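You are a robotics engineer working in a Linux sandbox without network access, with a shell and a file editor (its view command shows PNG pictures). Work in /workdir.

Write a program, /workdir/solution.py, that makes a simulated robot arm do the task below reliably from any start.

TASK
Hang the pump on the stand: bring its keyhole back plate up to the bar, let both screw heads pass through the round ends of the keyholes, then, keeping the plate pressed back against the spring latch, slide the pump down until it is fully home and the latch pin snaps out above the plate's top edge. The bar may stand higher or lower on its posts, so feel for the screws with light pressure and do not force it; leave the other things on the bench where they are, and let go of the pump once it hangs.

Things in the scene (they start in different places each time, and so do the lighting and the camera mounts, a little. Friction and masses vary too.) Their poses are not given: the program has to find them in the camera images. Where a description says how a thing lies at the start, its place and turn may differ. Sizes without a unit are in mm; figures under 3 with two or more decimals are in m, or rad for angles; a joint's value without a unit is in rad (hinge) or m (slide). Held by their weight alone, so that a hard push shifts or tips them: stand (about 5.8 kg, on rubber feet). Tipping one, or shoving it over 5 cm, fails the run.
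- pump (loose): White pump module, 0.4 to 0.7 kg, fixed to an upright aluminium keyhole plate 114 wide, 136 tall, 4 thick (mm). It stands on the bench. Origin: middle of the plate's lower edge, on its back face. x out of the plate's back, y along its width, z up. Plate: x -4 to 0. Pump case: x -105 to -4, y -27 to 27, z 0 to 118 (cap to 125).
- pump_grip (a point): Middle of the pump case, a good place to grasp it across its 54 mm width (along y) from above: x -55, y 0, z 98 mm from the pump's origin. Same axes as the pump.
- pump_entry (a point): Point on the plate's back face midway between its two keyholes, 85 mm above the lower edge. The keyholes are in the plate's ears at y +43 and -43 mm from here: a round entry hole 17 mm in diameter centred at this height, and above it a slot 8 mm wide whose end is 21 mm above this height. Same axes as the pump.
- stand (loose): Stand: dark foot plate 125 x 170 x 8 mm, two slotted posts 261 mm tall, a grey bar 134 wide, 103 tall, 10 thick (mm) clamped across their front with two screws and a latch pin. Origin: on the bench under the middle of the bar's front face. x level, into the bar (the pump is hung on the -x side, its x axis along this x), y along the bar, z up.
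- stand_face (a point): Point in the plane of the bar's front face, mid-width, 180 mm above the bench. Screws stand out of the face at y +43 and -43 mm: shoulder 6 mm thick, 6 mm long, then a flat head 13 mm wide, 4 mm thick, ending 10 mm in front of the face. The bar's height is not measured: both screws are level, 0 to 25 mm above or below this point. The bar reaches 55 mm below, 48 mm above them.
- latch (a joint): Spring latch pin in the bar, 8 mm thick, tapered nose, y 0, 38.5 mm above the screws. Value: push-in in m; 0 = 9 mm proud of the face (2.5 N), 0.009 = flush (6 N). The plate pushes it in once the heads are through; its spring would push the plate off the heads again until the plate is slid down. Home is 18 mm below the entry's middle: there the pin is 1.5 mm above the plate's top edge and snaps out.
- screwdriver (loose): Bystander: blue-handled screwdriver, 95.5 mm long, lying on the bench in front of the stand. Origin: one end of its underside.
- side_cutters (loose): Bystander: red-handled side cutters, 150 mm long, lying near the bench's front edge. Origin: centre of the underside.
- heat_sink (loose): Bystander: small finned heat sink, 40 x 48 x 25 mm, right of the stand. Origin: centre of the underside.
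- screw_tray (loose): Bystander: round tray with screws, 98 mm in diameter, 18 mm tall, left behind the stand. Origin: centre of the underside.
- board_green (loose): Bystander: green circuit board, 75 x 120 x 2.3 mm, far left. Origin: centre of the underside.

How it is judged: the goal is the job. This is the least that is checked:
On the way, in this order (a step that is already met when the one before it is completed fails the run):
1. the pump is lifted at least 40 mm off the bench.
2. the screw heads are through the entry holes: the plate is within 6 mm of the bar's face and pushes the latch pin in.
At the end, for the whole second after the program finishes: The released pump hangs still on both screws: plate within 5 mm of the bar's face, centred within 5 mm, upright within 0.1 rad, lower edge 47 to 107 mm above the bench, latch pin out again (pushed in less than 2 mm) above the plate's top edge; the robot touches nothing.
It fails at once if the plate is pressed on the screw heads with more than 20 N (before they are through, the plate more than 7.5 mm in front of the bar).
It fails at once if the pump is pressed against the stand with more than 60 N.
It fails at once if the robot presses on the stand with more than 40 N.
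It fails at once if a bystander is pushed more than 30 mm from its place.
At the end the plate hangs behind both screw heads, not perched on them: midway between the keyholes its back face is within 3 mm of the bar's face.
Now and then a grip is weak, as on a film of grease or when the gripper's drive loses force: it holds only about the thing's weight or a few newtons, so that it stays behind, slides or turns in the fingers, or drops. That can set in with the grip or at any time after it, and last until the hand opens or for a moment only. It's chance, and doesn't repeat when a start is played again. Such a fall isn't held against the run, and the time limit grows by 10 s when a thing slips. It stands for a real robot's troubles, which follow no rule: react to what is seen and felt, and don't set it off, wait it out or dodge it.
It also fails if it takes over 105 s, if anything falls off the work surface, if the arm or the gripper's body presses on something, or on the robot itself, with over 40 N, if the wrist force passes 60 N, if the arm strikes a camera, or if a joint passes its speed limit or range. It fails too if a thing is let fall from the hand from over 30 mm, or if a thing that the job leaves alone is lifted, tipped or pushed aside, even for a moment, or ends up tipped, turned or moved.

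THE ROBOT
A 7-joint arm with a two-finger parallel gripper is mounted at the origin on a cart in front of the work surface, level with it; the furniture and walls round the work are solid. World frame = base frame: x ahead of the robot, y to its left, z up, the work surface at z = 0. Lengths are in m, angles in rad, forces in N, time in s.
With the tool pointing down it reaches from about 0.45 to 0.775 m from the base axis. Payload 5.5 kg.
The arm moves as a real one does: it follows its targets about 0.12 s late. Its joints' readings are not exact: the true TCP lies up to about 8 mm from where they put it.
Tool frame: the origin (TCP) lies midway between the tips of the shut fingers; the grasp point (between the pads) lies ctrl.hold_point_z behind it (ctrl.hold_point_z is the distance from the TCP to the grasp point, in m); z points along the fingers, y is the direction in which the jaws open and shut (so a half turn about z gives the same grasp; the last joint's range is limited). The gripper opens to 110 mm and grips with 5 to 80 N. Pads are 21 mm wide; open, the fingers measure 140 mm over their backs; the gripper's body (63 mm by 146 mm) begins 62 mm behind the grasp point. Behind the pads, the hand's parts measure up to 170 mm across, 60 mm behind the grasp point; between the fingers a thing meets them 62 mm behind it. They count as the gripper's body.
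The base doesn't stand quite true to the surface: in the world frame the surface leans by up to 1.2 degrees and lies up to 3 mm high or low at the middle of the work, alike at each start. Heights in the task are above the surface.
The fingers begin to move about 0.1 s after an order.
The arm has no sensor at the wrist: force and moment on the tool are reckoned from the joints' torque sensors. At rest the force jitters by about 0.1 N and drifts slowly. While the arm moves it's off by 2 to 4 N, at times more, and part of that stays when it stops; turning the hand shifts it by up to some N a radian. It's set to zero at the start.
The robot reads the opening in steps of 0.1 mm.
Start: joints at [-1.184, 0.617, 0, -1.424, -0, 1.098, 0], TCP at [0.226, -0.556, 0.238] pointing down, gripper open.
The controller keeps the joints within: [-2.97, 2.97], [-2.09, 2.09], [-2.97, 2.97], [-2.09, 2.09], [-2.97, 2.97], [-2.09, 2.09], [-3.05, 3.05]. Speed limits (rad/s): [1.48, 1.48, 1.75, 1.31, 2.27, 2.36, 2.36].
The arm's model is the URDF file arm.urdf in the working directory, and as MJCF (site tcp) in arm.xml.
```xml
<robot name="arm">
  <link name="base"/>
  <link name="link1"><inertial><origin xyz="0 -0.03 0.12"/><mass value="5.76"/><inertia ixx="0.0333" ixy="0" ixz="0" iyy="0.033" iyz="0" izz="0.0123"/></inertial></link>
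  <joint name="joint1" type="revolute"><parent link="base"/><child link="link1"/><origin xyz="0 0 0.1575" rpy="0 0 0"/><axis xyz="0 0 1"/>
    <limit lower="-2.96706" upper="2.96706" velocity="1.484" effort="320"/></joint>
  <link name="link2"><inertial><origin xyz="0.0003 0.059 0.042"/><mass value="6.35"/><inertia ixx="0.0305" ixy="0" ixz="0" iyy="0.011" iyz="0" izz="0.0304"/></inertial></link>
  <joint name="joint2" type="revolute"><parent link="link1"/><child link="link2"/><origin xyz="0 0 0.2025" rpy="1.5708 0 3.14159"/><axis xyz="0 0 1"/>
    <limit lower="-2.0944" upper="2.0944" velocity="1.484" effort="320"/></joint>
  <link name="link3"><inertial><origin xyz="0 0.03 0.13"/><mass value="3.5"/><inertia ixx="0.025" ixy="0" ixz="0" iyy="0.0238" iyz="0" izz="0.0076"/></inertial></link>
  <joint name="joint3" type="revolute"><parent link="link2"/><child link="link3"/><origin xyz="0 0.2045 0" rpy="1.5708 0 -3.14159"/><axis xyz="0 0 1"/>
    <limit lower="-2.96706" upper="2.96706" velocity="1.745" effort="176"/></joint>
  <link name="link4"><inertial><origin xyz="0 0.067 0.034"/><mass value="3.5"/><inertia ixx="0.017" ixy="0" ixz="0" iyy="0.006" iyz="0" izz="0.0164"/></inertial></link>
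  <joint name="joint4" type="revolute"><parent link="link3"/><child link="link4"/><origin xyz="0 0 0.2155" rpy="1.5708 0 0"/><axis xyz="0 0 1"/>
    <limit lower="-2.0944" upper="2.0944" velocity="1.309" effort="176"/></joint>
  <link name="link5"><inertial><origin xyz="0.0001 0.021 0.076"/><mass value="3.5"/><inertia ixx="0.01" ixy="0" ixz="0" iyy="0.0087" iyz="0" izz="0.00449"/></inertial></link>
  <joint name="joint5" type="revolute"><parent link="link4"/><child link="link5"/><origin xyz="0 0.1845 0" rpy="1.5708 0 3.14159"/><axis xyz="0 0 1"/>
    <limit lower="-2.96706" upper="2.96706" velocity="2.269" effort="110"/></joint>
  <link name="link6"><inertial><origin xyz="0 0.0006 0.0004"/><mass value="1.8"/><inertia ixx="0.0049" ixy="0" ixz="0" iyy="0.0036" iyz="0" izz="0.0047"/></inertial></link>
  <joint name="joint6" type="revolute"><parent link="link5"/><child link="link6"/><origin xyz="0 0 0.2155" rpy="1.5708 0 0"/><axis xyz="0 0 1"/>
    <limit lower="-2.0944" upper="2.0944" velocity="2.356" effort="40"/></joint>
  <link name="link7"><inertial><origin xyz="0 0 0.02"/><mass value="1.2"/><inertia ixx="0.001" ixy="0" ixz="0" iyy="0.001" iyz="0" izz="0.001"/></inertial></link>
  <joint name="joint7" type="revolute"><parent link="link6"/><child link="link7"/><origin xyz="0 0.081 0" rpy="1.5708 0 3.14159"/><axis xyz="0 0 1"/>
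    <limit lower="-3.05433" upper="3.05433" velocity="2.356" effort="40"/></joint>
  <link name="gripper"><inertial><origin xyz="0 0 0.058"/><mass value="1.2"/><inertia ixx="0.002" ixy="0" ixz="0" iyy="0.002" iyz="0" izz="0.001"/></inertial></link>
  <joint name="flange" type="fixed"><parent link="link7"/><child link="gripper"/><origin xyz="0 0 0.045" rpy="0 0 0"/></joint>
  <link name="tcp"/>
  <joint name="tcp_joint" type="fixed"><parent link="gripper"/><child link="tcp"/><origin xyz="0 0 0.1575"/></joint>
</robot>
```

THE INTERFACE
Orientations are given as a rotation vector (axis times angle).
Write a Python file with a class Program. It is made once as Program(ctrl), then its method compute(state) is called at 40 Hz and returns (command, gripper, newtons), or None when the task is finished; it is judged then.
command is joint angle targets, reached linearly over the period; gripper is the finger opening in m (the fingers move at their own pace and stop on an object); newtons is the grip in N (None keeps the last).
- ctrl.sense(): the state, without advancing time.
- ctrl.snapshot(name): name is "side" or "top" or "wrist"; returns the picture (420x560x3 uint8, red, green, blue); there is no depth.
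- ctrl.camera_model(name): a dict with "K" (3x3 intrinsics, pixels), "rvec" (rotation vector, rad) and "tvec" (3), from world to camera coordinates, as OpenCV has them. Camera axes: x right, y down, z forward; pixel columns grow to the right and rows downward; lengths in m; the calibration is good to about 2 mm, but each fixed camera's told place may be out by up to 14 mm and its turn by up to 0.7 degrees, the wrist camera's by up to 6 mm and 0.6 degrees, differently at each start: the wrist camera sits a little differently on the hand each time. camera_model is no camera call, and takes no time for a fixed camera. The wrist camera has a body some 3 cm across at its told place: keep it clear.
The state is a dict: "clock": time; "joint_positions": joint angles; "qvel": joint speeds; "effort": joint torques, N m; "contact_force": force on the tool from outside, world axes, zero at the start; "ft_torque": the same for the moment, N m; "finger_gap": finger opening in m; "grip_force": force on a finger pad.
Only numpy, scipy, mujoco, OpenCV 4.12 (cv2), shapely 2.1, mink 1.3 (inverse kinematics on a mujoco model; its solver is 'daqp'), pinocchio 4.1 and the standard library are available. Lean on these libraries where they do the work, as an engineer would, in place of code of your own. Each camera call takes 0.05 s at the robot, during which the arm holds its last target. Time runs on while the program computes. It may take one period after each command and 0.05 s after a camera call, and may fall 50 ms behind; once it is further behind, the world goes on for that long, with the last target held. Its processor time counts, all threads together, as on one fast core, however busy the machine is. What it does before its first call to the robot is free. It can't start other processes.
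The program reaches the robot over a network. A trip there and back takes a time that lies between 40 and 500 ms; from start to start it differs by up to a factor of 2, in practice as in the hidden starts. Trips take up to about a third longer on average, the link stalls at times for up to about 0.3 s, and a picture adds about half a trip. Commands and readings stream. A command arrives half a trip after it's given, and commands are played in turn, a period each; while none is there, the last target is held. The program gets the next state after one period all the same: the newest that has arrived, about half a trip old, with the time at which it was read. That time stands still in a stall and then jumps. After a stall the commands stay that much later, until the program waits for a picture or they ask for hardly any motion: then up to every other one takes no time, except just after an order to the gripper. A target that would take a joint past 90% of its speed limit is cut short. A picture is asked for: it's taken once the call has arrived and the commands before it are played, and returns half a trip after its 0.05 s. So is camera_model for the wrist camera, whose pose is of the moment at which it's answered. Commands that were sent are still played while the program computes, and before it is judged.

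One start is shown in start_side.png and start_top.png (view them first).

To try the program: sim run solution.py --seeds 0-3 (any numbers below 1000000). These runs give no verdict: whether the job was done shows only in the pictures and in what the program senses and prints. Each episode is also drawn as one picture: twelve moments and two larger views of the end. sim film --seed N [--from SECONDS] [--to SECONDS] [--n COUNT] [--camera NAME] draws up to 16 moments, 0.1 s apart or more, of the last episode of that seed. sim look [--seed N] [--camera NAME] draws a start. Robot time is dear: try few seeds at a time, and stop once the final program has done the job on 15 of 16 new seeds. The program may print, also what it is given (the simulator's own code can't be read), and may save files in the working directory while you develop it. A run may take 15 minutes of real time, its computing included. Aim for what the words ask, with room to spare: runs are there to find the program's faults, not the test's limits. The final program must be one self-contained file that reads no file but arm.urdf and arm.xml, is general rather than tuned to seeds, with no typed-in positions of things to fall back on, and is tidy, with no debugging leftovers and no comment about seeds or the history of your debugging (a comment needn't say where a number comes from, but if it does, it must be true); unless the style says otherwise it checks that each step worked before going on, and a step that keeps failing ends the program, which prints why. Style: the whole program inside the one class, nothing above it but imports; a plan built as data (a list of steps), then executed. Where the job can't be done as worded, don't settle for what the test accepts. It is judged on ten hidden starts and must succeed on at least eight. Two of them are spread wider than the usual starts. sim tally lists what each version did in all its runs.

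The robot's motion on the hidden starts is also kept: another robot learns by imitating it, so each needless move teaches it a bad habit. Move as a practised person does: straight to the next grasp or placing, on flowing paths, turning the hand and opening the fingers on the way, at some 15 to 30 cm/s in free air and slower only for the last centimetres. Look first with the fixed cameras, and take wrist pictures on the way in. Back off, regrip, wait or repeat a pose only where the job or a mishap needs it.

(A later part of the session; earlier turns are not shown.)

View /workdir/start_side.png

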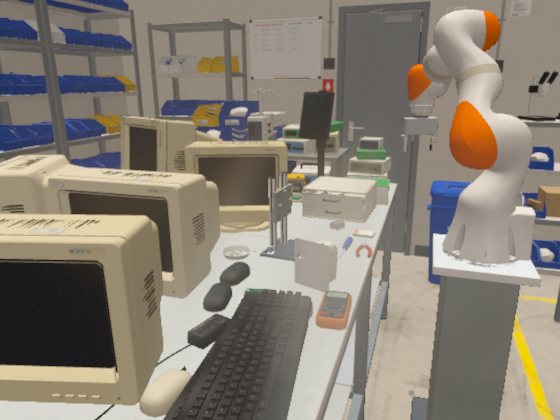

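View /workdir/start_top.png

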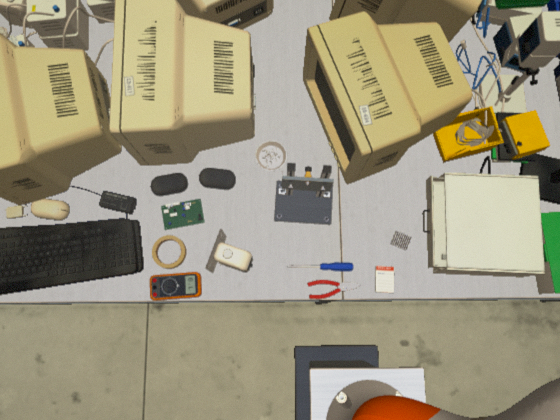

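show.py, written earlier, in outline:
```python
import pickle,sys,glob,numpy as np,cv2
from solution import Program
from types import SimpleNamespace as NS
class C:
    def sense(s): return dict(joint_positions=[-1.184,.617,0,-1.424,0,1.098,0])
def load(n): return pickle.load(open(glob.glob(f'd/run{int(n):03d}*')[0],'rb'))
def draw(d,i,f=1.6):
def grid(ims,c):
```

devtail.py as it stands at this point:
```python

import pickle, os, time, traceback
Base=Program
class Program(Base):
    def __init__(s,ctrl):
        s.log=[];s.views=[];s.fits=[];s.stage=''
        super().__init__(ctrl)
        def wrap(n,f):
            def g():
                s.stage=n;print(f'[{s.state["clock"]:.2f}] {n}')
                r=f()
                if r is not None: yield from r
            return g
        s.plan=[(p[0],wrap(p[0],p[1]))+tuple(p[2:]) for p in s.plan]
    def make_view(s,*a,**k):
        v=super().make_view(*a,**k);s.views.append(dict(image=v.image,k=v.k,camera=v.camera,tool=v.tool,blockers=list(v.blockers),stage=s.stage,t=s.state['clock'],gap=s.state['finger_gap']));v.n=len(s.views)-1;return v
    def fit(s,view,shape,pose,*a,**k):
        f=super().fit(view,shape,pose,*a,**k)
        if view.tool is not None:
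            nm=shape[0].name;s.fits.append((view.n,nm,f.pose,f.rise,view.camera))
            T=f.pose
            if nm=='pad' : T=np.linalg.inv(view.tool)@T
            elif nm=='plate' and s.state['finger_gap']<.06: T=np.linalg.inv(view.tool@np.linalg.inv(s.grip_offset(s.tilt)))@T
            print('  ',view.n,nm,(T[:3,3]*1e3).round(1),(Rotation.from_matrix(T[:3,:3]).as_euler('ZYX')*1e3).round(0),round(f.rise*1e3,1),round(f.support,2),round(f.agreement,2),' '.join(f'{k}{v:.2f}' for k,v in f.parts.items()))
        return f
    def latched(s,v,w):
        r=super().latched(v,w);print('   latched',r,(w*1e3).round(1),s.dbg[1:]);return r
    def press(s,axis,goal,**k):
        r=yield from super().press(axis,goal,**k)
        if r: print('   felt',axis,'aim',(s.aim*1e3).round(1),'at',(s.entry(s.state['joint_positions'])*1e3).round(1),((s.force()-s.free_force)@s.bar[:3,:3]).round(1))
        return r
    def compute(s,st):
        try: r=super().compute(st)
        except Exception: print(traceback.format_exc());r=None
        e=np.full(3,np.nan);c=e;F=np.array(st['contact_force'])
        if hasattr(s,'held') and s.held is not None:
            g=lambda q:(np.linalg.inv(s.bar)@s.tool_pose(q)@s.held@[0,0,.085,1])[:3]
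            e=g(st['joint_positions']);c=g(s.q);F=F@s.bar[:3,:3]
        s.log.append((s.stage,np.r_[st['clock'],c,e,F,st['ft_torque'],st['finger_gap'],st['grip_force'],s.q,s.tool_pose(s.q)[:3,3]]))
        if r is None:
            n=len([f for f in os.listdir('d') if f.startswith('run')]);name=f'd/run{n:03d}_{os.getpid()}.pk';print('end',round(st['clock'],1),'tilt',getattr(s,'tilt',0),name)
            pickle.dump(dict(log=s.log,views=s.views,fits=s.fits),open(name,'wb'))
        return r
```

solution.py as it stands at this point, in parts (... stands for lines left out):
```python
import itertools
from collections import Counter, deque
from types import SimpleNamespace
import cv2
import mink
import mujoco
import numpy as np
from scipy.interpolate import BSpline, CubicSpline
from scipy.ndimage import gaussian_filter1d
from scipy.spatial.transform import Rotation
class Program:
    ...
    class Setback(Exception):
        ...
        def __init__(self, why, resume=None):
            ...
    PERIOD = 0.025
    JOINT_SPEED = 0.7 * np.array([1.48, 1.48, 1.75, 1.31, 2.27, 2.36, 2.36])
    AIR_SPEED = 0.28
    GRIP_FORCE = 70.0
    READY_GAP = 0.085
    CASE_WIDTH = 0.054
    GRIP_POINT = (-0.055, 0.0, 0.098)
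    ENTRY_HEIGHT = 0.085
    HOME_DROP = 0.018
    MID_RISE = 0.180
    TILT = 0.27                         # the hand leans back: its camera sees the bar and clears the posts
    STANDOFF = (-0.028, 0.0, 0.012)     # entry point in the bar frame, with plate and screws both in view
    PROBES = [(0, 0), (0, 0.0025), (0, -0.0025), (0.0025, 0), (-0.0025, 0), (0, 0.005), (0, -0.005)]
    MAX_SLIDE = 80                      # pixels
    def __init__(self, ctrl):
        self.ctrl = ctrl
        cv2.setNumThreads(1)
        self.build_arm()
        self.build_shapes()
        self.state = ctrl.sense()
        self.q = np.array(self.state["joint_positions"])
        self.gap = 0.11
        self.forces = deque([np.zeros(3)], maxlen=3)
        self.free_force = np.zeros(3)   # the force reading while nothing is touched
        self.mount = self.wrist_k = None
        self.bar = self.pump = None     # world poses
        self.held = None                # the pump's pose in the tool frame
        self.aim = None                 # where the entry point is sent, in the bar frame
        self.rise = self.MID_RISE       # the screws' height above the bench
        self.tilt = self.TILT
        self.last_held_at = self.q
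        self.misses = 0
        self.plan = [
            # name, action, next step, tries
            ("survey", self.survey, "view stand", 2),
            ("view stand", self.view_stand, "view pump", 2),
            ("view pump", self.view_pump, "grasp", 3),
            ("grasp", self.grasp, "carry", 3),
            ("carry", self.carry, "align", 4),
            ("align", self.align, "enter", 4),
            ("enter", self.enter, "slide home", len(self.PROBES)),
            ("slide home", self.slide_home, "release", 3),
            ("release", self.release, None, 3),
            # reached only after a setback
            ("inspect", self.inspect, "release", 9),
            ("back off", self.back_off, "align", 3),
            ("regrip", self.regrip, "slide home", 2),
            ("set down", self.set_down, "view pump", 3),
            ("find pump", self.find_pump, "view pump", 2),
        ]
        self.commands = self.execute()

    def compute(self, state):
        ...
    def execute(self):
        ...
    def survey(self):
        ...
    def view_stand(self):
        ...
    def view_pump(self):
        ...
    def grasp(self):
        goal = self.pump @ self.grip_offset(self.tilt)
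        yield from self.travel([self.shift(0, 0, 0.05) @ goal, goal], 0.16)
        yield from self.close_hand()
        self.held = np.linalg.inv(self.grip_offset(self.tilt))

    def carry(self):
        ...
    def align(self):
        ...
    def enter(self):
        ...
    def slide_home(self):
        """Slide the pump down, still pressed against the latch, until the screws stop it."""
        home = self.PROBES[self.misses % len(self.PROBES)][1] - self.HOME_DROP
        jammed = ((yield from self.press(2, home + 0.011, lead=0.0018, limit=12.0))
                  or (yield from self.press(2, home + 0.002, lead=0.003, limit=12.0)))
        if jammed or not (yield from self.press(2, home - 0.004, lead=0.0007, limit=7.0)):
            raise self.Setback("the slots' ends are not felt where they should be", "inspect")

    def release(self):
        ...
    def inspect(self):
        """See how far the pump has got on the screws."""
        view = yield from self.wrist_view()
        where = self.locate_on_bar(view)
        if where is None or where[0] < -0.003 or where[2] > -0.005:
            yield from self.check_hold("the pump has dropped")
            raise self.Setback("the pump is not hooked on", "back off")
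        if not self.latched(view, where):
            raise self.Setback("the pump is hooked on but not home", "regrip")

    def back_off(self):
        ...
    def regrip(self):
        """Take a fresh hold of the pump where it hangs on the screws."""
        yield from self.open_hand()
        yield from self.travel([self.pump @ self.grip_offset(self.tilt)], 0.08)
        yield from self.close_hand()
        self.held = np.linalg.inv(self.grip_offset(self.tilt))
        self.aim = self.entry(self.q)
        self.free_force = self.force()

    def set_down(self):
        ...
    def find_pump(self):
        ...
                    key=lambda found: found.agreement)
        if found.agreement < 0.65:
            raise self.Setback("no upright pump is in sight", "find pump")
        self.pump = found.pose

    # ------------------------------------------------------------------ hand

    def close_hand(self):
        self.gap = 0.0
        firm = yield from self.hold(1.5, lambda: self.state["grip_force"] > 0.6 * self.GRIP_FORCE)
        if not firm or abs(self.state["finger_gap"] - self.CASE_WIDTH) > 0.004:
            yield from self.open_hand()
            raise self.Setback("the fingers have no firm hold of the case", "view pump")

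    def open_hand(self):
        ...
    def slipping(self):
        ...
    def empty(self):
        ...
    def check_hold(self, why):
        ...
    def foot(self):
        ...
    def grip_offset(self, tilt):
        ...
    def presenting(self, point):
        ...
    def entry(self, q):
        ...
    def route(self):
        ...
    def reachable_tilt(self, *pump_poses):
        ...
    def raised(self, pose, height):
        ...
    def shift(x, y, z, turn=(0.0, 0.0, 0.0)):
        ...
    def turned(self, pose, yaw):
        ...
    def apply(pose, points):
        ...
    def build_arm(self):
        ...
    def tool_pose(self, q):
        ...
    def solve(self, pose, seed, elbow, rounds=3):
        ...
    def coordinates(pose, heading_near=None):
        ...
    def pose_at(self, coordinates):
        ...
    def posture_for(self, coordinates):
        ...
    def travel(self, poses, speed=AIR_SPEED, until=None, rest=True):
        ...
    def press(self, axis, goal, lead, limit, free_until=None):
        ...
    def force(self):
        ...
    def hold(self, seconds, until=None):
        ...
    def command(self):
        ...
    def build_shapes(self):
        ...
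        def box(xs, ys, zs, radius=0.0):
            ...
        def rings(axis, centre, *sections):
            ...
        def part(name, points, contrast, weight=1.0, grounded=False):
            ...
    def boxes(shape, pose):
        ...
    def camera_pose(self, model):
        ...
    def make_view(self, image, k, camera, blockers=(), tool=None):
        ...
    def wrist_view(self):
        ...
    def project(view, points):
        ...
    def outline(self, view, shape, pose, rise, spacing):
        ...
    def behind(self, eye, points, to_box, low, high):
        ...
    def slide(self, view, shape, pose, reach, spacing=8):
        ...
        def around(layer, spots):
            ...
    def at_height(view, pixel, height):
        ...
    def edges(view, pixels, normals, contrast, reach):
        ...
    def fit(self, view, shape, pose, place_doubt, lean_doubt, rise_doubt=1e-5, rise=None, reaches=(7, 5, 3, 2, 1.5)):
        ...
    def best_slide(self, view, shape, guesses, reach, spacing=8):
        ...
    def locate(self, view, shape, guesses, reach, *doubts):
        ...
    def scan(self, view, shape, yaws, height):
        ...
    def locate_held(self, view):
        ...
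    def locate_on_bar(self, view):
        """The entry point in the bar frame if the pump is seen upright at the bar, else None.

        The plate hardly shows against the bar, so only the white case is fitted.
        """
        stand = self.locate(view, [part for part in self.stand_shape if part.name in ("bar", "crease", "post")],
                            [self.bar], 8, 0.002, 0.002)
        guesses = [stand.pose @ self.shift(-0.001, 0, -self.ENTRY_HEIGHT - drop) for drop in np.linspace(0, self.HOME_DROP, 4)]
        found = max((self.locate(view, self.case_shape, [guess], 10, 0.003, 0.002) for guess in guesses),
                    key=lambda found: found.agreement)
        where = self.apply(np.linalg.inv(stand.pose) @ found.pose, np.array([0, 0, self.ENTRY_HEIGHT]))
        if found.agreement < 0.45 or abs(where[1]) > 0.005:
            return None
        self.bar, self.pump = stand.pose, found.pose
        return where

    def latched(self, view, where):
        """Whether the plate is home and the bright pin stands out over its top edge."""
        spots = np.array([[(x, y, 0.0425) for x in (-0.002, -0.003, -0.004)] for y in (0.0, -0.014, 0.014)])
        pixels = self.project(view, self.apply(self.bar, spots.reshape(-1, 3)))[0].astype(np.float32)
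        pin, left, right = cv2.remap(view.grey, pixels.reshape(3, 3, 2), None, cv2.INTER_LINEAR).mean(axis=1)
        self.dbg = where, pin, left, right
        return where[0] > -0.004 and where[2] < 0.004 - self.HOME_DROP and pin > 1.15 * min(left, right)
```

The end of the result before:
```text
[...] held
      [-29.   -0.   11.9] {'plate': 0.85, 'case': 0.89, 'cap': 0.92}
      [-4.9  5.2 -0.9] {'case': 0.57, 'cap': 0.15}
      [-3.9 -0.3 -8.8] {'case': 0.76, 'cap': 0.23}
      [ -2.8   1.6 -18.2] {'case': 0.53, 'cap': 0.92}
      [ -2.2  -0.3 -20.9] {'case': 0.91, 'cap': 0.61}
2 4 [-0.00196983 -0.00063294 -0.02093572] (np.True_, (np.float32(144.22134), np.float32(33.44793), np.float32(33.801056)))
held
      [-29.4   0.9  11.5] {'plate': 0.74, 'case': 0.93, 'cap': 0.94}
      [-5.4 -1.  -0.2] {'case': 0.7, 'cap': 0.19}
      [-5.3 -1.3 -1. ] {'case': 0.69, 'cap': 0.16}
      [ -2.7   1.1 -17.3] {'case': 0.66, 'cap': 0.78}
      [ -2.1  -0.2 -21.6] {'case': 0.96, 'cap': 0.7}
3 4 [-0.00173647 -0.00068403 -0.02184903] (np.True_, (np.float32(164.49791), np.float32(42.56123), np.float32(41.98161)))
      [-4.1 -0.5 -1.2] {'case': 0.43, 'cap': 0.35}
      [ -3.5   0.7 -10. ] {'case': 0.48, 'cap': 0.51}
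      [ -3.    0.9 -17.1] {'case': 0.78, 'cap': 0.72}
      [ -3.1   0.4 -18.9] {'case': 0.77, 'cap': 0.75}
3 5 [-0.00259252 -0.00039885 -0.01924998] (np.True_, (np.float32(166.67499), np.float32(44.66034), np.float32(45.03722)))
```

```bash
cd /workdir; export OMP_NUM_THREADS=1 OPENBLAS_NUM_THREADS=1; cat > ed.py <<'E'
s=open('solution.py').read()
def rep(a,b):
    global s
    assert s.count(a)==1,(s.count(a),a)
    s=s.replace(a,b)
def save(): open('solution.py','w').write(s)
E
python - <<'E'
exec(open('ed.py').read())
rep("where[0] > -0.004 and where[2] < 0.004 - self.HOME_DROP and pin > 1.15 * min(left, right)","where[2] < 0.006 - self.HOME_DROP and pin > 1.25 * min(left, right)")
rep("if found.agreement < 0.45 or abs(where[1]) > 0.005:","if found.agreement < 0.55 or abs(where[1]) > 0.005 or where[0] < -0.006:")
rep("if where is None or where[0] < -0.003 or where[2] > -0.005:","if where is None or where[2] > -0.006:")
rep('''        yield from self.close_hand()
        self.held = np.linalg.inv(self.grip_offset(self.tilt))

    def carry''','''        yield from self.close_hand("view pump")

    def carry''')
rep('''        yield from self.close_hand()
        self.held = np.linalg.inv(self.grip_offset(self.tilt))
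''','''        yield from self.close_hand("release")
''')
rep('''def close_hand(self):''','def close_hand(self, fallback):')
rep('''firm hold of the case", "view pump")
''','''firm hold of the case", fallback)
        self.held = np.linalg.inv(self.grip_offset(self.tilt))
''')
rep("self.press(2, home + 0.011,","self.press(2, min(self.aim[2], home + 0.011),")
rep("self.press(2, home + 0.002,","self.press(2, min(self.aim[2], home + 0.002),")
rep("lead=0.0007","lead=0.0006")
rep("        self.bar, self.pump = stand.pose, found.pose\n","        self.bar = stand.pose\n        self.hung = found.pose\n")
rep("yield from self.travel([self.pump @ self.grip_offset(self.tilt)], 0.08)","yield from self.travel([self.hung @ self.grip_offset(self.tilt)], 0.08)")
rep("self.bar = self.pump = None     # world poses","self.bar = None\n        self.pump = self.hung = None    # the pump's pose on the bench and on the bar")
save()
s=open('devtail.py').read()
s=s.replace("""            print('  ',view.n""","""            if s.stage in('align','view pump','find pump') or f.agreement>.7: print('  ',view.n""")
s=s.replace("    def compute(s,st):\n","""    def dump(s):
        pickle.dump(dict(log=s.log,views=s.views,fits=s.fits),open(s.name,'wb'))
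    def compute(s,st):
""").replace("        super().__init__(ctrl)","        s.name=f'd/run{os.getpid()%100000:03d}_.pk';print(s.name)\n        super().__init__(ctrl)")
a=s.index("            n=len([f");b=s.index("        return r",a)
s=s[:a]+"            print('end',round(st['clock'],1),'tilt',s.tilt);s.dump()\n"+s[b:]
s=s.replace("s.stage=n;","s.stage=n;(n in('inspect','back off','regrip','set down','find pump') or len(s.views)>4) and s.dump();")
open('devtail.py','w').write(s)
E
sed -i "s/:03d}\*'/:03d}_*'/" show.py; cat solution.py devtail.py > dev.py; sim run dev.py --seeds 5-12 | grep -v '^    \[.*\(survey\|view stand\|grasp\|enter\)$'
```

```text
seed 5: ran (24.52 s, 1.77 s of it while the program computed)
  peaks (forces smoothed over 0.04 s; joint_speed as a share of its limit): {'wrist_N': 13.45, 'joint_speed': 0.7}
  printed:
    d/run3431_.pk
    [4.98] view pump
       2 plate [451.1 365.6  -4.7] [-1927.   -32.    -6.] 173.9 0.97 0.84 plate0.98 case0.96 cap0.57
    [9.73] carry
    [12.56] align
       3 plate [-1.2 -0.8 -0.1] [-9. 11.  1.] 173.9 0.36 0.55 plate0.35 case0.37 cap0.93
       3 plate [40.6 -0.2  4. ] [  18. -345.   12.] 173.9 0.17 0.34 plate0.15 case0.42 cap0.44
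       3 plate [-34.9  -2.4 -34.8] [  0. 379.  -3.] 173.9 0.24 0.29 plate0.19 case0.63 cap0.03
       3 plate [36.7 -3.2 10.6] [ -15. -291.   -2.] 173.9 0.18 0.24 plate0.16 case0.38 cap0.16
       3 plate [-34.8  -2.9 -30.6] [ -4. 368.  -8.] 173.9 0.21 0.28 plate0.17 case0.63 cap0.03
       3 bar [596.5  32.4 176.5] [-119.   14.  -24.] 174.2 0.7 0.45 bar0.63 crease0.98 pin0.31 foot0.94 head0.65 shoulder1.00
       felt 0 aim [1.5 0.  0. ] at [ 0.2 -0.1 -0.6] [-7.7  1.1 -0.3]
    [18.60] slide home
       felt 2 aim [  1.5   0.  -18.3] at [  0.8  -0.2 -17.9] [-8.4 -1.3  7. ]
    [21.34] release
       4 case [592.7  30.1  70.4] [-126.   15.  -24.] 174.2 0.72 0.7 case0.77 cap0.63
       latched True [ -1.7  -0.4 -20.9] (np.float32(170.05798), np.float32(37.26118), np.float32(37.80708))
    the pump hangs on both screws, latched
    end 22.8 tilt 0.27
seed 6: ran (21.8 s, 1.44 s of it while the program computed)
  peaks (forces smoothed over 0.04 s; joint_speed as a share of its limit): {'wrist_N': 27.03, 'joint_speed': 0.7}
  printed:
    d/run3430_.pk
    [4.72] view pump
       2 plate [485.8 304.1  -3.9] [967.  28.   4.] 157.1 0.93 0.76 plate1.00 case0.57 cap0.70
    [8.46] carry
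    [10.71] align
       3 plate [ 0.3 -0.3  1.1] [-1.  3. -1.] 157.1 0.71 0.82 plate0.71 case0.75 cap1.00
       3 bar [582.4 115.1 157.7] [-74.  16. -24.] 157.4 0.75 0.47 bar0.71 crease0.97 pin0.53 foot0.93 head0.62 shoulder0.90
       felt 0 aim [1.4 0.  0. ] at [ 0.1 -0.1 -0.6] [-7.5  0.6  1.8]
    [16.05] slide home
       felt 2 aim [  1.4   0.  -18.5] at [  0.4  -0.2 -18.2] [-13.2   0.1   8.4]
    [18.61] release
       4 case [578.3 112.6  51.5] [-76.  18. -23.] 157.4 0.92 0.88 case0.97 cap0.78
       latched True [ -1.6  -1.  -21.5] (np.float32(166.08812), np.float32(42.02077), np.float32(42.143192))
    the pump hangs on both screws, latched
    end 20.0 tilt 0.27
seed 7: ran (23.18 s, 1.25 s of it while the program computed)
  peaks (forces smoothed over 0.04 s; joint_speed as a share of its limit): {'wrist_N': 25.48, 'joint_speed': 0.7}
  printed:
    d/run3433_.pk
    [4.92] view pump
       2 plate [470.6 297.6  -1.8] [-2385.   -26.     6.] 203.9 0.95 0.76 plate1.00 case0.69 cap0.59
    [9.41] carry
    [11.93] align
       3 plate [-0.6  0.3  0.7] [0. 4. 4.] 203.9 0.73 0.8 plate0.71 case0.84 cap0.86
       3 bar [594.2 120.1 204.5] [-148.   17.  -28.] 204.1 0.74 0.53 bar0.68 crease1.00 pin0.34 foot0.94 head0.43 shoulder1.00 post0.94
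       felt 0 aim [1.4 0.  0. ] at [ 0.2 -0.1 -0.5] [-7.6  0.1  0.6]
    [17.50] slide home
       felt 2 aim [  1.4   0.  -18.6] at [  0.6  -0.1 -18.2] [-13.2  -0.4   8. ]
    [20.12] release
       4 case [589.  117.2 102.2] [-157.   17.  -27.] 204.1 0.69 0.76 case0.56 cap0.96
       4 case [589.2 117.3 101.1] [-155.   17.  -27.] 204.1 0.65 0.71 case0.55 cap0.88
       latched True [ -2.5  -1.3 -17.3] (np.float32(131.17299), np.float32(34.391193), np.float32(34.89929))
    the pump hangs on both screws, latched
    end 21.5 tilt 0.27
seed 8: ran (21.13 s, 1.0 s of it while the program computed)
  peaks (forces smoothed over 0.04 s; joint_speed as a share of its limit): {'wrist_N': 25.11, 'joint_speed': 0.49}
  printed:
    d/run3436_.pk
    [3.98] view pump
       2 plate [500.2 341.6  -3.3] [-285.    3.  -26.] 167.4 0.99 0.95 plate1.00 case0.94 cap0.91
    [8.30] carry
    [10.68] align
       3 plate [ 0.2 -0.2  0.1] [ 0.  2. -2.] 167.4 0.65 0.79 plate0.64 case0.72 cap1.00
       3 bar [546.7  30.7 170.1] [135.  21. -20.] 168.2 0.75 0.45 bar0.70 crease0.97 pin0.68 foot0.96 head0.42 shoulder0.73
       felt 0 aim [1.6 0.  0. ] at [ 0.3  0.  -0.6] [-7.7  0.9  0.6]
    [15.69] slide home
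       felt 2 aim [  1.6   0.  -18.6] at [  0.6  -0.  -18.3] [-11.9   1.2   7.1]
    [18.12] release
       4 case [542.1  29.   66.9] [148.  22. -20.] 168.2 0.77 0.79 case0.74 cap0.84
       4 case [542.1  27.9  65.1] [133.  22. -19.] 168.2 0.86 0.87 case0.85 cap0.90
       latched True [ -2.5  -0.5 -20.5] (np.float32(173.72864), np.float32(40.32051), np.float32(40.844208))
    the pump hangs on both screws, latched
    end 19.5 tilt 0.18
seed 9: ran (21.52 s, 1.35 s of it while the program computed)
  peaks (forces smoothed over 0.04 s; joint_speed as a share of its limit): {'wrist_N': 29.03, 'joint_speed': 0.5}
  printed:
    d/run3464_.pk
    [4.73] view pump
       2 plate [517.4 373.1  -7. ] [ 26.   7. -26.] 170.7 0.97 0.78 plate0.98 case0.96 cap0.40
    [8.68] carry
    [10.68] align
       3 plate [-0.2 -0.1  3. ] [ 1.  0. -0.] 170.7 0.71 0.82 plate0.69 case0.83 cap0.94
       3 bar [554.  139.4 171.1] [128.  14. -22.] 170.9 0.77 0.46 bar0.73 crease0.96 pin0.48 foot0.97 head0.48 shoulder1.00
       felt 0 aim [1.5 0.  0. ] at [ 0.2 -0.1 -0.6] [-7.5  0.2  1. ]
    [15.98] slide home
       felt 2 aim [  1.5   0.  -18.7] at [  0.4  -0.2 -18.4] [-14.1  -0.    8.3]
    [18.48] release
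       4 case [550.8 136.5  65.6] [126.  15. -21.] 170.9 0.83 0.8 case0.88 cap0.73
       latched True [ -1.7  -0.6 -20.8] (np.float32(157.1407), np.float32(50.253063), np.float32(51.940704))
    the pump hangs on both screws, latched
    end 19.9 tilt 0.27
seed 10: ran (22.17 s, 1.29 s of it while the program computed)
  peaks (forces smoothed over 0.04 s; joint_speed as a share of its limit): {'wrist_N': 27.55, 'joint_speed': 0.5}
  printed:
    d/run3467_.pk
    [4.47] view pump
       2 plate [472.8 370.5  -5.8] [-284.    2.  -23.] 162.0 0.92 0.71 plate0.98 case0.61 cap0.54
    [8.80] carry
    [11.22] align
       3 plate [ 0.1 -0.2  2.3] [-0.  2. -1.] 162.0 0.64 0.74 plate0.63 case0.70 cap0.90
       3 bar [572.7  26.2 164.5] [-187.   13.  -22.] 162.3 0.78 0.45 bar0.75 crease0.96 pin0.46 foot0.92 head0.45 shoulder1.00
       felt 0 aim [1.4 0.  0. ] at [ 0.2 -0.1 -0.6] [-7.7  0.6 -0.1]
    [16.68] slide home
       felt 2 aim [  1.4   0.  -18.6] at [  0.5  -0.2 -18.3] [-14.9  -1.2   9. ]
    [19.12] release
       4 case [568.7  24.4  58.1] [-187.   14.  -21.] 162.3 0.78 0.75 case0.83 cap0.67
       latched True [ -1.9  -0.6 -21.6] (np.float32(137.09741), np.float32(38.226135), np.float32(37.634373))
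    the pump hangs on both screws, latched
    end 20.5 tilt 0.27
seed 11: ran (22.21 s, 1.28 s of it while the program computed)
  peaks (forces smoothed over 0.04 s; joint_speed as a share of its limit): {'wrist_N': 25.34, 'joint_speed': 0.7}
  printed:
    d/run3475_.pk
    [4.88] view pump
       2 plate [463.4 342.2  -2.2] [-2277.   -26.     3.] 187.9 0.98 0.83 plate1.00 case0.90 cap0.60
    [9.14] carry
    [11.68] align
       3 plate [-0.8 -0.2  0.3] [-0.  3.  0.] 187.9 0.68 0.83 plate0.65 case0.85 cap0.98
       3 bar [597.1 106.5 188.6] [-247.   11.  -31.] 187.8 0.71 0.51 bar0.65 crease0.82 pin0.57 foot0.85 head0.55 shoulder0.70 post0.96
       felt 0 aim [1.4 0.  0. ] at [ 0.1 -0.1 -0.5] [-7.5  0.   2.7]
    [16.65] slide home
       felt 2 aim [  1.4   0.  -18.3] at [  0.5  -0.2 -18. ] [-12.5  -1.4   7.2]
    [19.14] release
       4 case [593.1 105.3  86.8] [-232.   10.  -30.] 187.8 0.72 0.72 case0.71 cap0.72
       4 case [593.1 105.   83.7] [-211.   10.  -30.] 187.8 0.74 0.78 case0.68 cap0.88
       latched True [ -2.4   0.6 -19.8] (np.float32(169.43599), np.float32(33.87109), np.float32(34.29128))
    the pump hangs on both screws, latched
    end 20.5 tilt 0.27
seed 12: ran (23.47 s, 1.32 s of it while the program computed)
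  peaks (forces smoothed over 0.04 s; joint_speed as a share of its limit): {'wrist_N': 25.45, 'joint_speed': 0.7}
  printed:
    d/run3483_.pk
    [4.97] view pump
       2 plate [4.045e+02 2.506e+02 2.000e-01] [3083.  -14.   25.] 178.1 0.97 0.83 plate1.00 case0.83 cap0.66
    [9.92] carry
    [12.61] align
       3 plate [-0.8  0.2  0.5] [-2.  3.  5.] 178.1 0.68 0.78 plate0.67 case0.72 cap0.94
       3 bar [604.  124.6 178.6] [-172.   13.  -22.] 178.1 0.75 0.47 bar0.71 crease0.97 pin0.50 foot0.97 head0.62 shoulder0.90
       felt 0 aim [1.4 0.  0. ] at [ 0.2 -0.1 -0.5] [-7.6 -0.   0.5]
    [17.83] slide home
       felt 2 aim [  1.4   0.  -18.8] at [  0.6  -0.2 -18.4] [-12.3  -0.    8. ]
    [20.38] release
       4 case [599.8 123.7  76.7] [-163.   14.  -22.] 178.1 0.64 0.72 case0.51 cap0.92
       4 case [600.  122.5  73.8] [-179.   14.  -21.] 178.1 0.77 0.78 case0.75 cap0.80
       latched True [ -2.   -0.9 -19.7] (np.float32(150.95296), np.float32(31.849487), np.float32(32.08409))
    the pump hangs on both screws, latched
    end 21.8 tilt 0.27
seed 5 drawn, picture: /workdir/pics/film_16_5.png
seed 6 drawn, picture: /workdir/pics/film_16_6.png
seed 7 drawn, picture: /workdir/pics/film_16_7.png
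seed 8 drawn, picture: /workdir/pics/film_16_8.png
seed 9 drawn, picture: /workdir/pics/film_16_9.png
seed 10 drawn, picture: /workdir/pics/film_16_10.png
seed 11 drawn, picture: /workdir/pics/film_16_11.png
seed 12 drawn, picture: /workdir/pics/film_16_12.png
8 run
```

```bash
cd /workdir; cat > t5.py <<'E'
from show import *
ims=[]
for r,n in((3431,3),(3464,2),(3464,1),(3467,2)):
    d=load(r);d['fits']=[f for i,f in enumerate(d['fits']) if not any(g[:2]==f[:2] for g in d['fits'][:i])];ims.append(draw(d,n,1.7))
grid(ims,2)
import glob
for f in sorted(glob.glob('d/run3*')):
    d=pickle.load(open(f,'rb'));print(f,((np.linalg.inv(d['views'][1]['tool'])@d['fits'][0][2])[:3,3]*1e3).round(1))
E
python t5.py; python show.py 3431 t 9.5 21.6 12; python t5.py >/dev/null
```

View /workdir/v.png

```text
d/run3430_.pk [ 0.4 -2.7 -2.1]
d/run3431_.pk [-3.8 -2.4  4.7]
d/run3433_.pk [0.3 0.8 0.6]
d/run3436_.pk [1.8 1.2 0.7]
d/run3464_.pk [ 0.2 -3.3  0.4]
d/run3467_.pk [3.7 2.9 5.2]
d/run3475_.pk [ 5.  -2.6  3.9]
d/run3483_.pk [-1.6 -0.4 -1.5]
grasp  9.53    nan    nan    nan |    nan    nan    nan |   2.4  -0.4   0.2 |  0.21 -0.64  0.39 | 84.9 0
carry  9.82 -181.3  317.7  -89.9 | -181.3  317.7  -90.5 |   2.1  -0.2   1.3 |  0.17 -0.55  0.36 | 53.2 70
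carry  10.12 -177.5  314.3  -54.2 | -181.3  317.6  -90.0 |   2.7   0.2  -5.2 |  0.59 -0.85  0.38 | 53.2 70
carry  10.40 -147.5  295.1    2.3 | -178.6  315.0  -62.1 |   2.4   0.7  -7.4 |  0.86 -1.04  0.33 | 53.1 70
carry  10.73 -105.3  279.9   14.7 | -148.1  295.7   -0.1 |   1.5   0.3  -3.3 |  0.57 -0.34  0.36 | 53.1 70
carry  11.03  -74.6  262.5   13.2 | -106.3  280.0   14.0 |   0.1   0.4  -4.9 |  0.60  0.29  0.08 | 53.1 70
carry  11.32  -57.1  215.6   12.2 |  -76.0  263.3   12.9 |   0.0   0.1  -6.6 |  0.51  0.71 -0.06 | 53.1 70
carry  11.63  -49.7  147.4   12.0 |  -57.6  216.5   11.9 |  -1.1  -0.8  -5.0 | -0.11  1.02 -0.42 | 53.1 70
carry  11.92  -41.5   76.0   12.0 |  -50.1  153.0   11.8 |  -1.0  -1.6  -6.2 | -0.07  1.18 -0.47 | 53.1 70
carry  12.23  -30.4   12.2   12.0 |  -41.6   77.9   11.7 |  -0.6  -1.3  -5.8 | -0.13  0.98 -0.35 | 53.1 70
carry  12.52  -28.0    0.0   12.0 |  -31.4   17.1   11.8 |  -0.8  -4.6  -5.9 | -0.48  1.19 -0.66 | 53.1 70
enter  13.38  -28.3   -0.5   10.1 |  -28.6   -0.5   10.0 |  -1.9  -2.2  -5.0 | -0.49  1.20 -0.78 | 53.1 70
enter  13.69  -24.0   -0.2    5.1 |  -28.5   -0.5    9.8 |  -2.1  -2.3  -4.9 | -0.52  1.22 -0.80 | 53.1 70
enter  14.00  -15.2   -0.0    0.3 |  -24.5   -0.3    5.2 |  -1.6  -2.2  -4.0 | -0.72  0.95 -0.70 | 53.1 70
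enter  14.29  -13.5   -0.0    0.0 |  -16.2   -0.1    0.4 |  -0.8  -2.0  -5.8 | -0.34  1.10 -0.61 | 53.1 70
enter  14.60  -12.3   -0.0    0.0 |  -13.8   -0.1   -0.3 |  -1.7  -1.9  -6.1 | -0.23  1.34 -0.68 | 53.1 70
enter  14.90  -11.2   -0.0    0.0 |  -12.6   -0.1   -0.3 |  -1.8  -2.1  -5.5 | -0.38  1.32 -0.76 | 53.1 70
enter  15.20  -10.2   -0.0    0.0 |  -11.5   -0.1   -0.3 |  -2.4  -2.1  -5.5 | -0.38  1.44 -0.86 | 53.1 70
enter  15.49   -9.2   -0.0    0.0 |  -10.6   -0.1   -0.3 |  -2.3  -2.0  -5.7 | -0.30  1.46 -0.82 | 53.1 70
enter  15.79   -8.3   -0.0    0.0 |   -9.7   -0.1   -0.3 |  -2.2  -1.9  -5.8 | -0.28  1.44 -0.80 | 53.1 70
enter  16.09   -7.3   -0.0    0.0 |   -8.7   -0.1   -0.3 |  -4.6  -1.8  -5.6 | -0.23  1.80 -0.85 | 53.1 70
enter  16.40   -6.4   -0.0    0.0 |   -7.8   -0.1   -0.4 |  -5.0  -2.0  -5.9 | -0.20  1.90 -0.81 | 53.1 70
enter  16.70   -4.3   -0.0    0.0 |   -6.9   -0.1   -0.4 |  -5.1  -1.7  -5.7 | -0.17  1.85 -0.72 | 53.1 70
enter  16.99   -2.4   -0.0    0.0 |   -5.0   -0.1   -0.4 |  -6.0  -1.8  -5.1 | -0.27  1.93 -0.77 | 53.1 70
enter  17.29   -1.0   -0.0    0.0 |   -3.2   -0.1   -0.5 |  -6.8  -1.5  -5.2 | -0.17  2.07 -0.74 | 53.1 70
enter  17.58   -0.4   -0.0    0.0 |   -1.7   -0.1   -0.5 |  -7.3  -1.4  -5.5 | -0.05  2.20 -0.74 | 53.1 70
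enter  17.88    0.1   -0.0    0.0 |   -1.1   -0.1   -0.5 |  -7.5  -1.5  -5.8 | -0.03  2.28 -0.75 | 53.1 70
enter  18.18    0.7   -0.0    0.0 |   -0.6   -0.1   -0.5 |  -7.7  -1.5  -5.8 | -0.01  2.33 -0.76 | 53.1 70
enter  18.50    1.4   -0.0    0.0 |    0.1   -0.1   -0.6 |  -9.1  -1.2  -5.8 |  0.05  2.52 -0.78 | 53.1 70
slide  18.80    1.5    0.0   -2.3 |    0.4   -0.1   -0.7 | -12.7  -0.9  -5.7 |  0.15  3.00 -0.91 | 53.1 70
slide  19.08    1.5    0.0   -4.3 |    0.6   -0.1   -2.8 | -13.0  -2.2  -3.4 | -0.23  2.76 -1.06 | 53.1 70
slide  19.39    1.5    0.0   -6.1 |    0.6   -0.2   -4.7 | -12.5  -1.8  -3.3 | -0.16  2.63 -0.92 | 53.1 70
slide  19.68    1.5    0.0   -9.0 |    0.6   -0.1   -6.5 | -11.9  -2.1  -2.6 | -0.36  2.36 -0.87 | 53.1 70
slide  19.99    1.5    0.0  -11.7 |    0.6   -0.1   -9.3 | -11.5  -2.4  -2.6 | -0.46  2.25 -0.88 | 53.1 70
slide  20.30    1.5    0.0  -14.5 |    0.6   -0.2  -12.2 | -11.6  -2.3  -2.8 | -0.42  2.31 -0.91 | 53.1 70
slide  20.60    1.5    0.0  -16.0 |    0.5   -0.2  -15.0 |  -9.7  -2.4  -4.5 | -0.49  2.10 -1.00 | 53.1 70
slide  20.89    1.5    0.0  -17.1 |    0.6   -0.2  -16.6 | -11.1  -2.9  -2.5 | -0.65  2.20 -1.15 | 53.1 70
slide  21.18    1.5    0.0  -18.0 |    0.7   -0.2  -17.6 | -10.7  -3.3  -0.4 | -0.87  1.91 -1.15 | 53.1 70
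releas 21.48    1.5    0.0  -18.3 |    0.9   -0.1  -18.2 | -10.4  -3.4   4.6 | -1.16  1.34 -1.12 | 53.1 70
```

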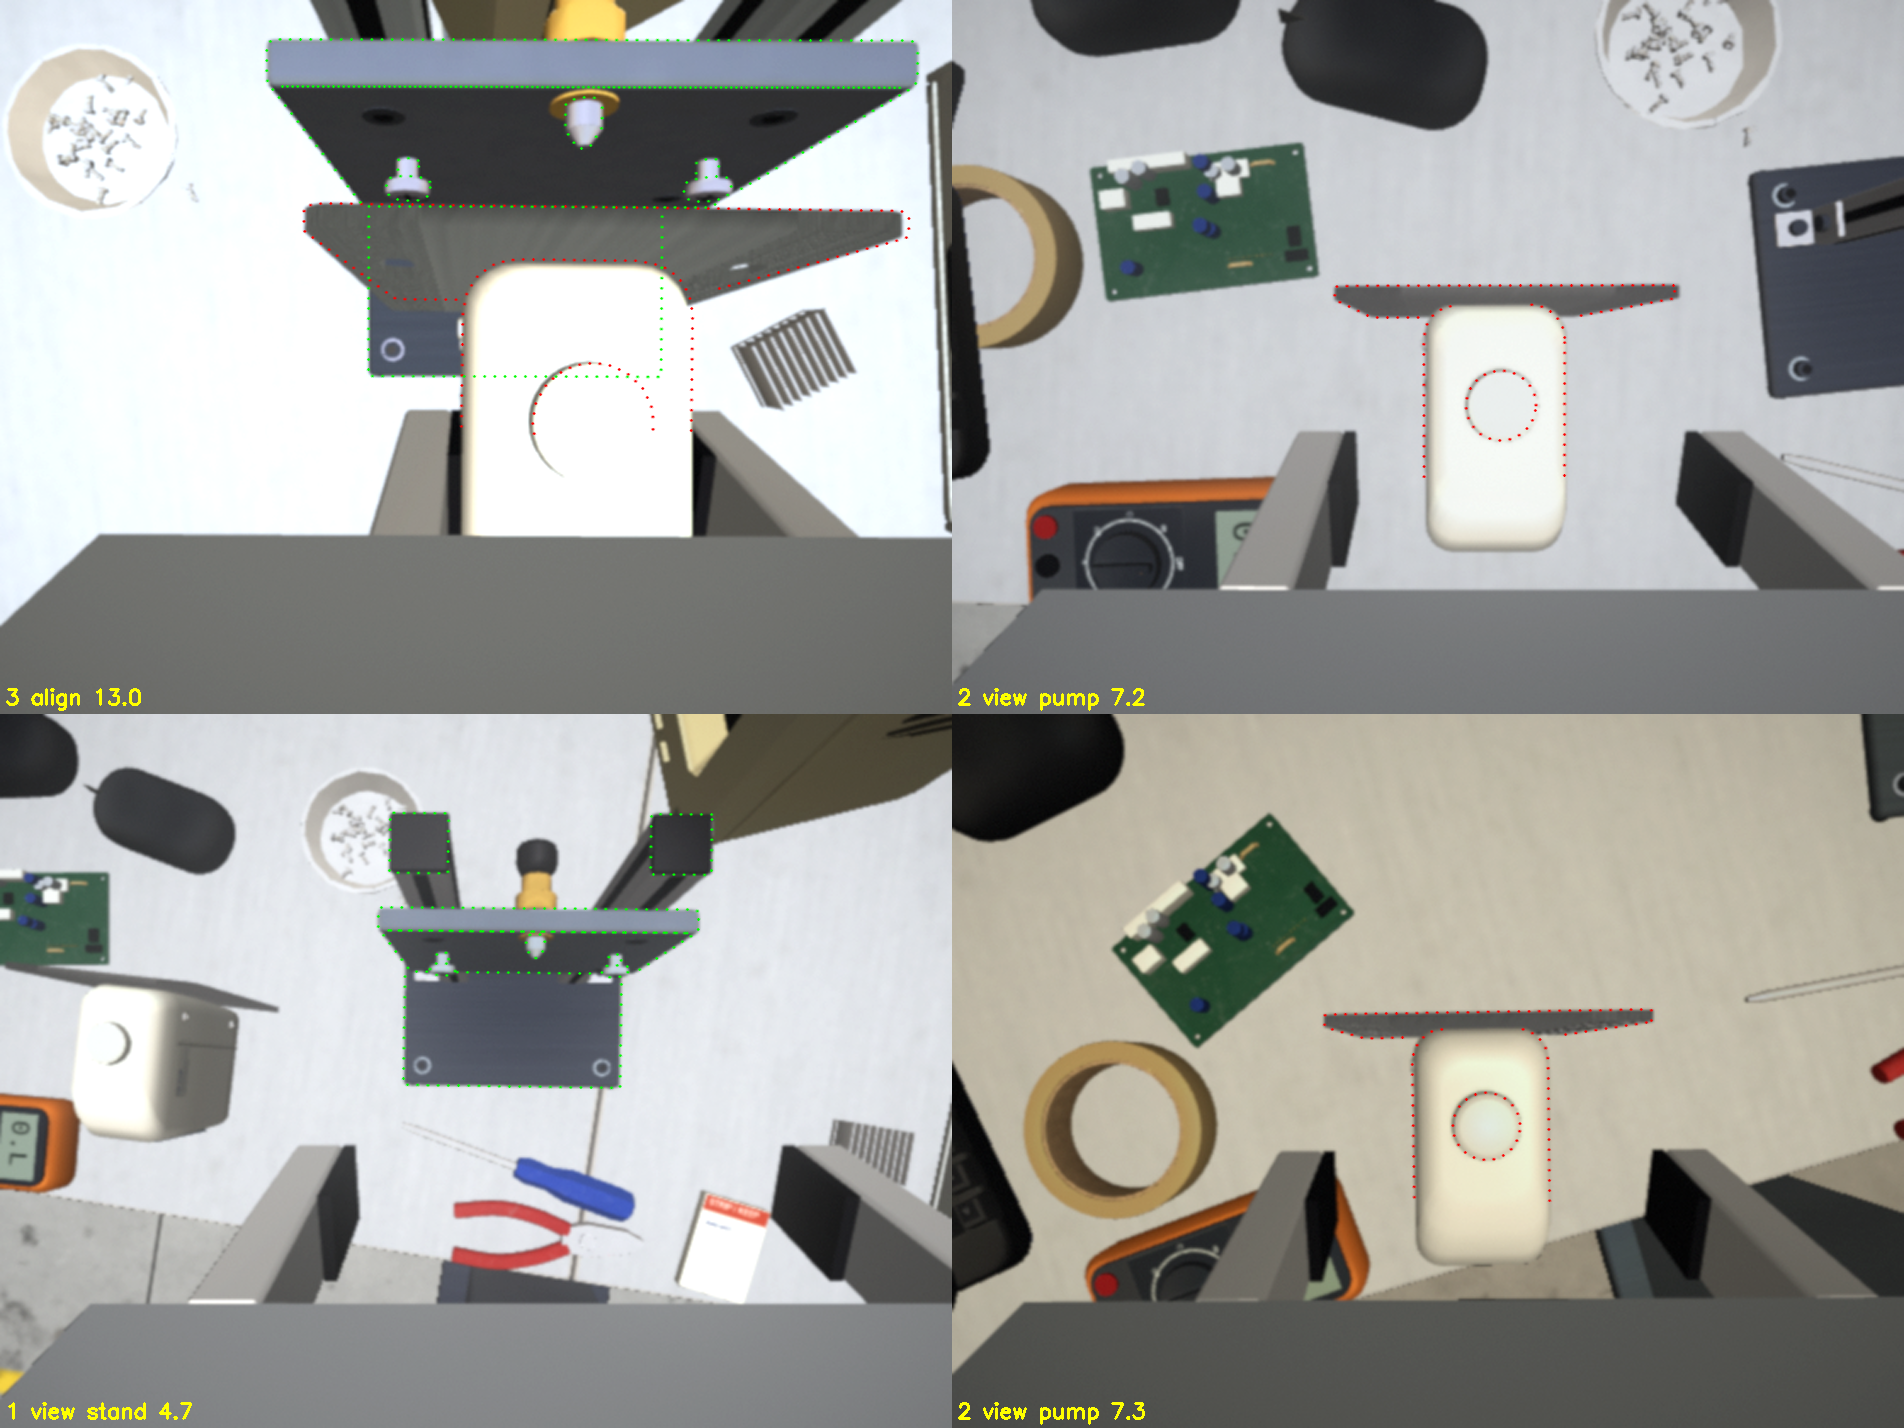

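```bash
cd /workdir; export OMP_NUM_THREADS=1 OPENBLAS_NUM_THREADS=1; cat > t6.py <<'E'
from show import *
from scipy.spatial.transform import Rotation as Ro
def blk(v):
    b=list(v['blockers']);b[0]=(b[0][0],np.array([-.033,-.09,-.13]),np.array([.033,.09,-.087]));return b
for f in sorted(glob.glob('d/run3*'))+sorted(glob.glob('d/run00[123]*')):
    d=pickle.load(open(f,'rb'));F={x[:2]:x for x in d['fits'][::-1]}
    v=d['views'][2];V=P.make_view(v['image'],v['k'],F[2,'plate'][4],blk(v));h=P.fit(V,P.pump_shape,F[2,'plate'][2],.01,.01);D=np.linalg.inv(F[2,'plate'][2])@h.pose
    s=lambda T:str((T[:3,3]*1e3).round(1))+str((Ro.from_matrix(T[:3,:3]).as_rotvec()*1e3).round())
    o=f[2:9]+' hover '+s(D)+f' {h.agreement:.2f}'
    v=d['views'][3];V=P.make_view(v['image'],v['k'],F[3,'plate'][4],blk(v));T0=F[3,'plate'][2];g=P.shift(*P.GRIP_POINT)
    for pitch in(0,-.04,.04):
        r=P.locate(V,P.pump_shape,[T0@g@P.shift(0,0,0,(0,pitch,0))@np.linalg.inv(g)],12,.003,.03);o+=' | '+s(np.linalg.inv(T0)@r.pose)+f' {r.support:.2f} {r.agreement:.2f}'
    print(o)
E
python t6.py
```

```text
run3430 hover [-0.  -0.1  1.3][ 0. -1.  0.] 0.93 | [ 0. -0.  0.][-0. -0. -0.] 0.71 0.80 | [0. 0. 0.][ 0. -0.  0.] 0.71 0.81 | [-0. -0. -0.][-0.  0.  0.] 0.71 0.81
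run3431 hover [ 0.   0.1 -0.3][ 1.  0. -0.] 0.86 | [-4.8  1.3 -1.2][10. 38.  3.] 0.61 0.76 | [-4.7  1.3 -1.1][10. 37.  3.] 0.60 0.76 | [-4.8  1.3 -1.2][10. 38.  3.] 0.60 0.76
run3433 hover [-0.1  0.2  0.9][ 3. -0.  0.] 0.92 | [-0.   0.1  0. ][1. 0. 0.] 0.73 0.81 | [0.  0.1 0. ][ 1. -0.  0.] 0.73 0.81 | [-0.   0.1  0. ][1. 0. 0.] 0.73 0.81
run3436 hover [0. 0. 0.][ 0. -0. -0.] 0.95 | [-0.  -0.4 -0.1][-4.  0. -0.] 0.66 0.78 | [3.1 0.9 0.3][  9. -23.   1.] 0.49 0.60 | [-0.  -0.5 -0.1][-4.  0. -0.] 0.66 0.79
run3464 hover [-0.  -0.2  2.9][ 1. -2.  1.] 0.85 | [ 0. -0.  0.][-0. -0. -0.] 0.71 0.83 | [ 0. -0.  0.][-0. -0. -0.] 0.71 0.82 | [ 0. -0.  0.][-0. -0. -0.] 0.71 0.83
run3467 hover [ 0.   0.1 -2.2][-2.  1. -1.] 0.76 | [-0. -0.  0.][-0.  0. -0.] 0.64 0.73 | [ 0.  -0.   0.1][-0. -0. -0.] 0.64 0.72 | [-0. -0.  0.][-0.  0. -0.] 0.64 0.73
run3475 hover [-0.   0.1  0.2][1. 0. 0.] 0.82 | [-0.  0. -0.][0. 0. 0.] 0.68 0.83 | [0.  0.1 0. ][ 1. -0.  0.] 0.68 0.82 | [-0.1 -0.1 -0.1][-1.  1. -0.] 0.68 0.84
run3483 hover [-0.1  0.5  0.5][ 4. -0.  0.] 0.88 | [-0.   0.1  0. ][1. 0. 0.] 0.68 0.77 | [0.  0.2 0. ][ 1. -0.  0.] 0.68 0.77 | [-0.   0.1 -0. ][1. 0. 0.] 0.68 0.78
run001_ hover [-0.   0.2  1.3][ 0. -1. -0.] 0.92 | [ 0.  -0.1 -0. ][-1. -0. -0.] 0.70 0.79 | [ 0.  -0.1 -0. ][-1. -0. -0.] 0.69 0.78 | [-0.  -0.1 -0.1][-1.  0. -0.] 0.70 0.79
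run002_ hover [0.  0.3 0.7][ 2. -1. -0.] 0.89 | [ 0.1  0.2 -0.1][ 1. -1. -0.] 0.86 0.90 | [ 0.2  0.2 -0. ][ 2. -1.  0.] 0.86 0.91 | [ 0.   0.2 -0.1][ 1. -0. -0.] 0.86 0.91
run003_ hover [-0.1  0.5  0.6][4. 0. 0.] 0.92 | [-0.   0.2  0. ][2. 0. 0.] 0.76 0.87 | [-0.   0.2  0. ][ 2. -0.  0.] 0.77 0.87 | [-0.   0.2  0. ][2. 0. 0.] 0.76 0.86
```

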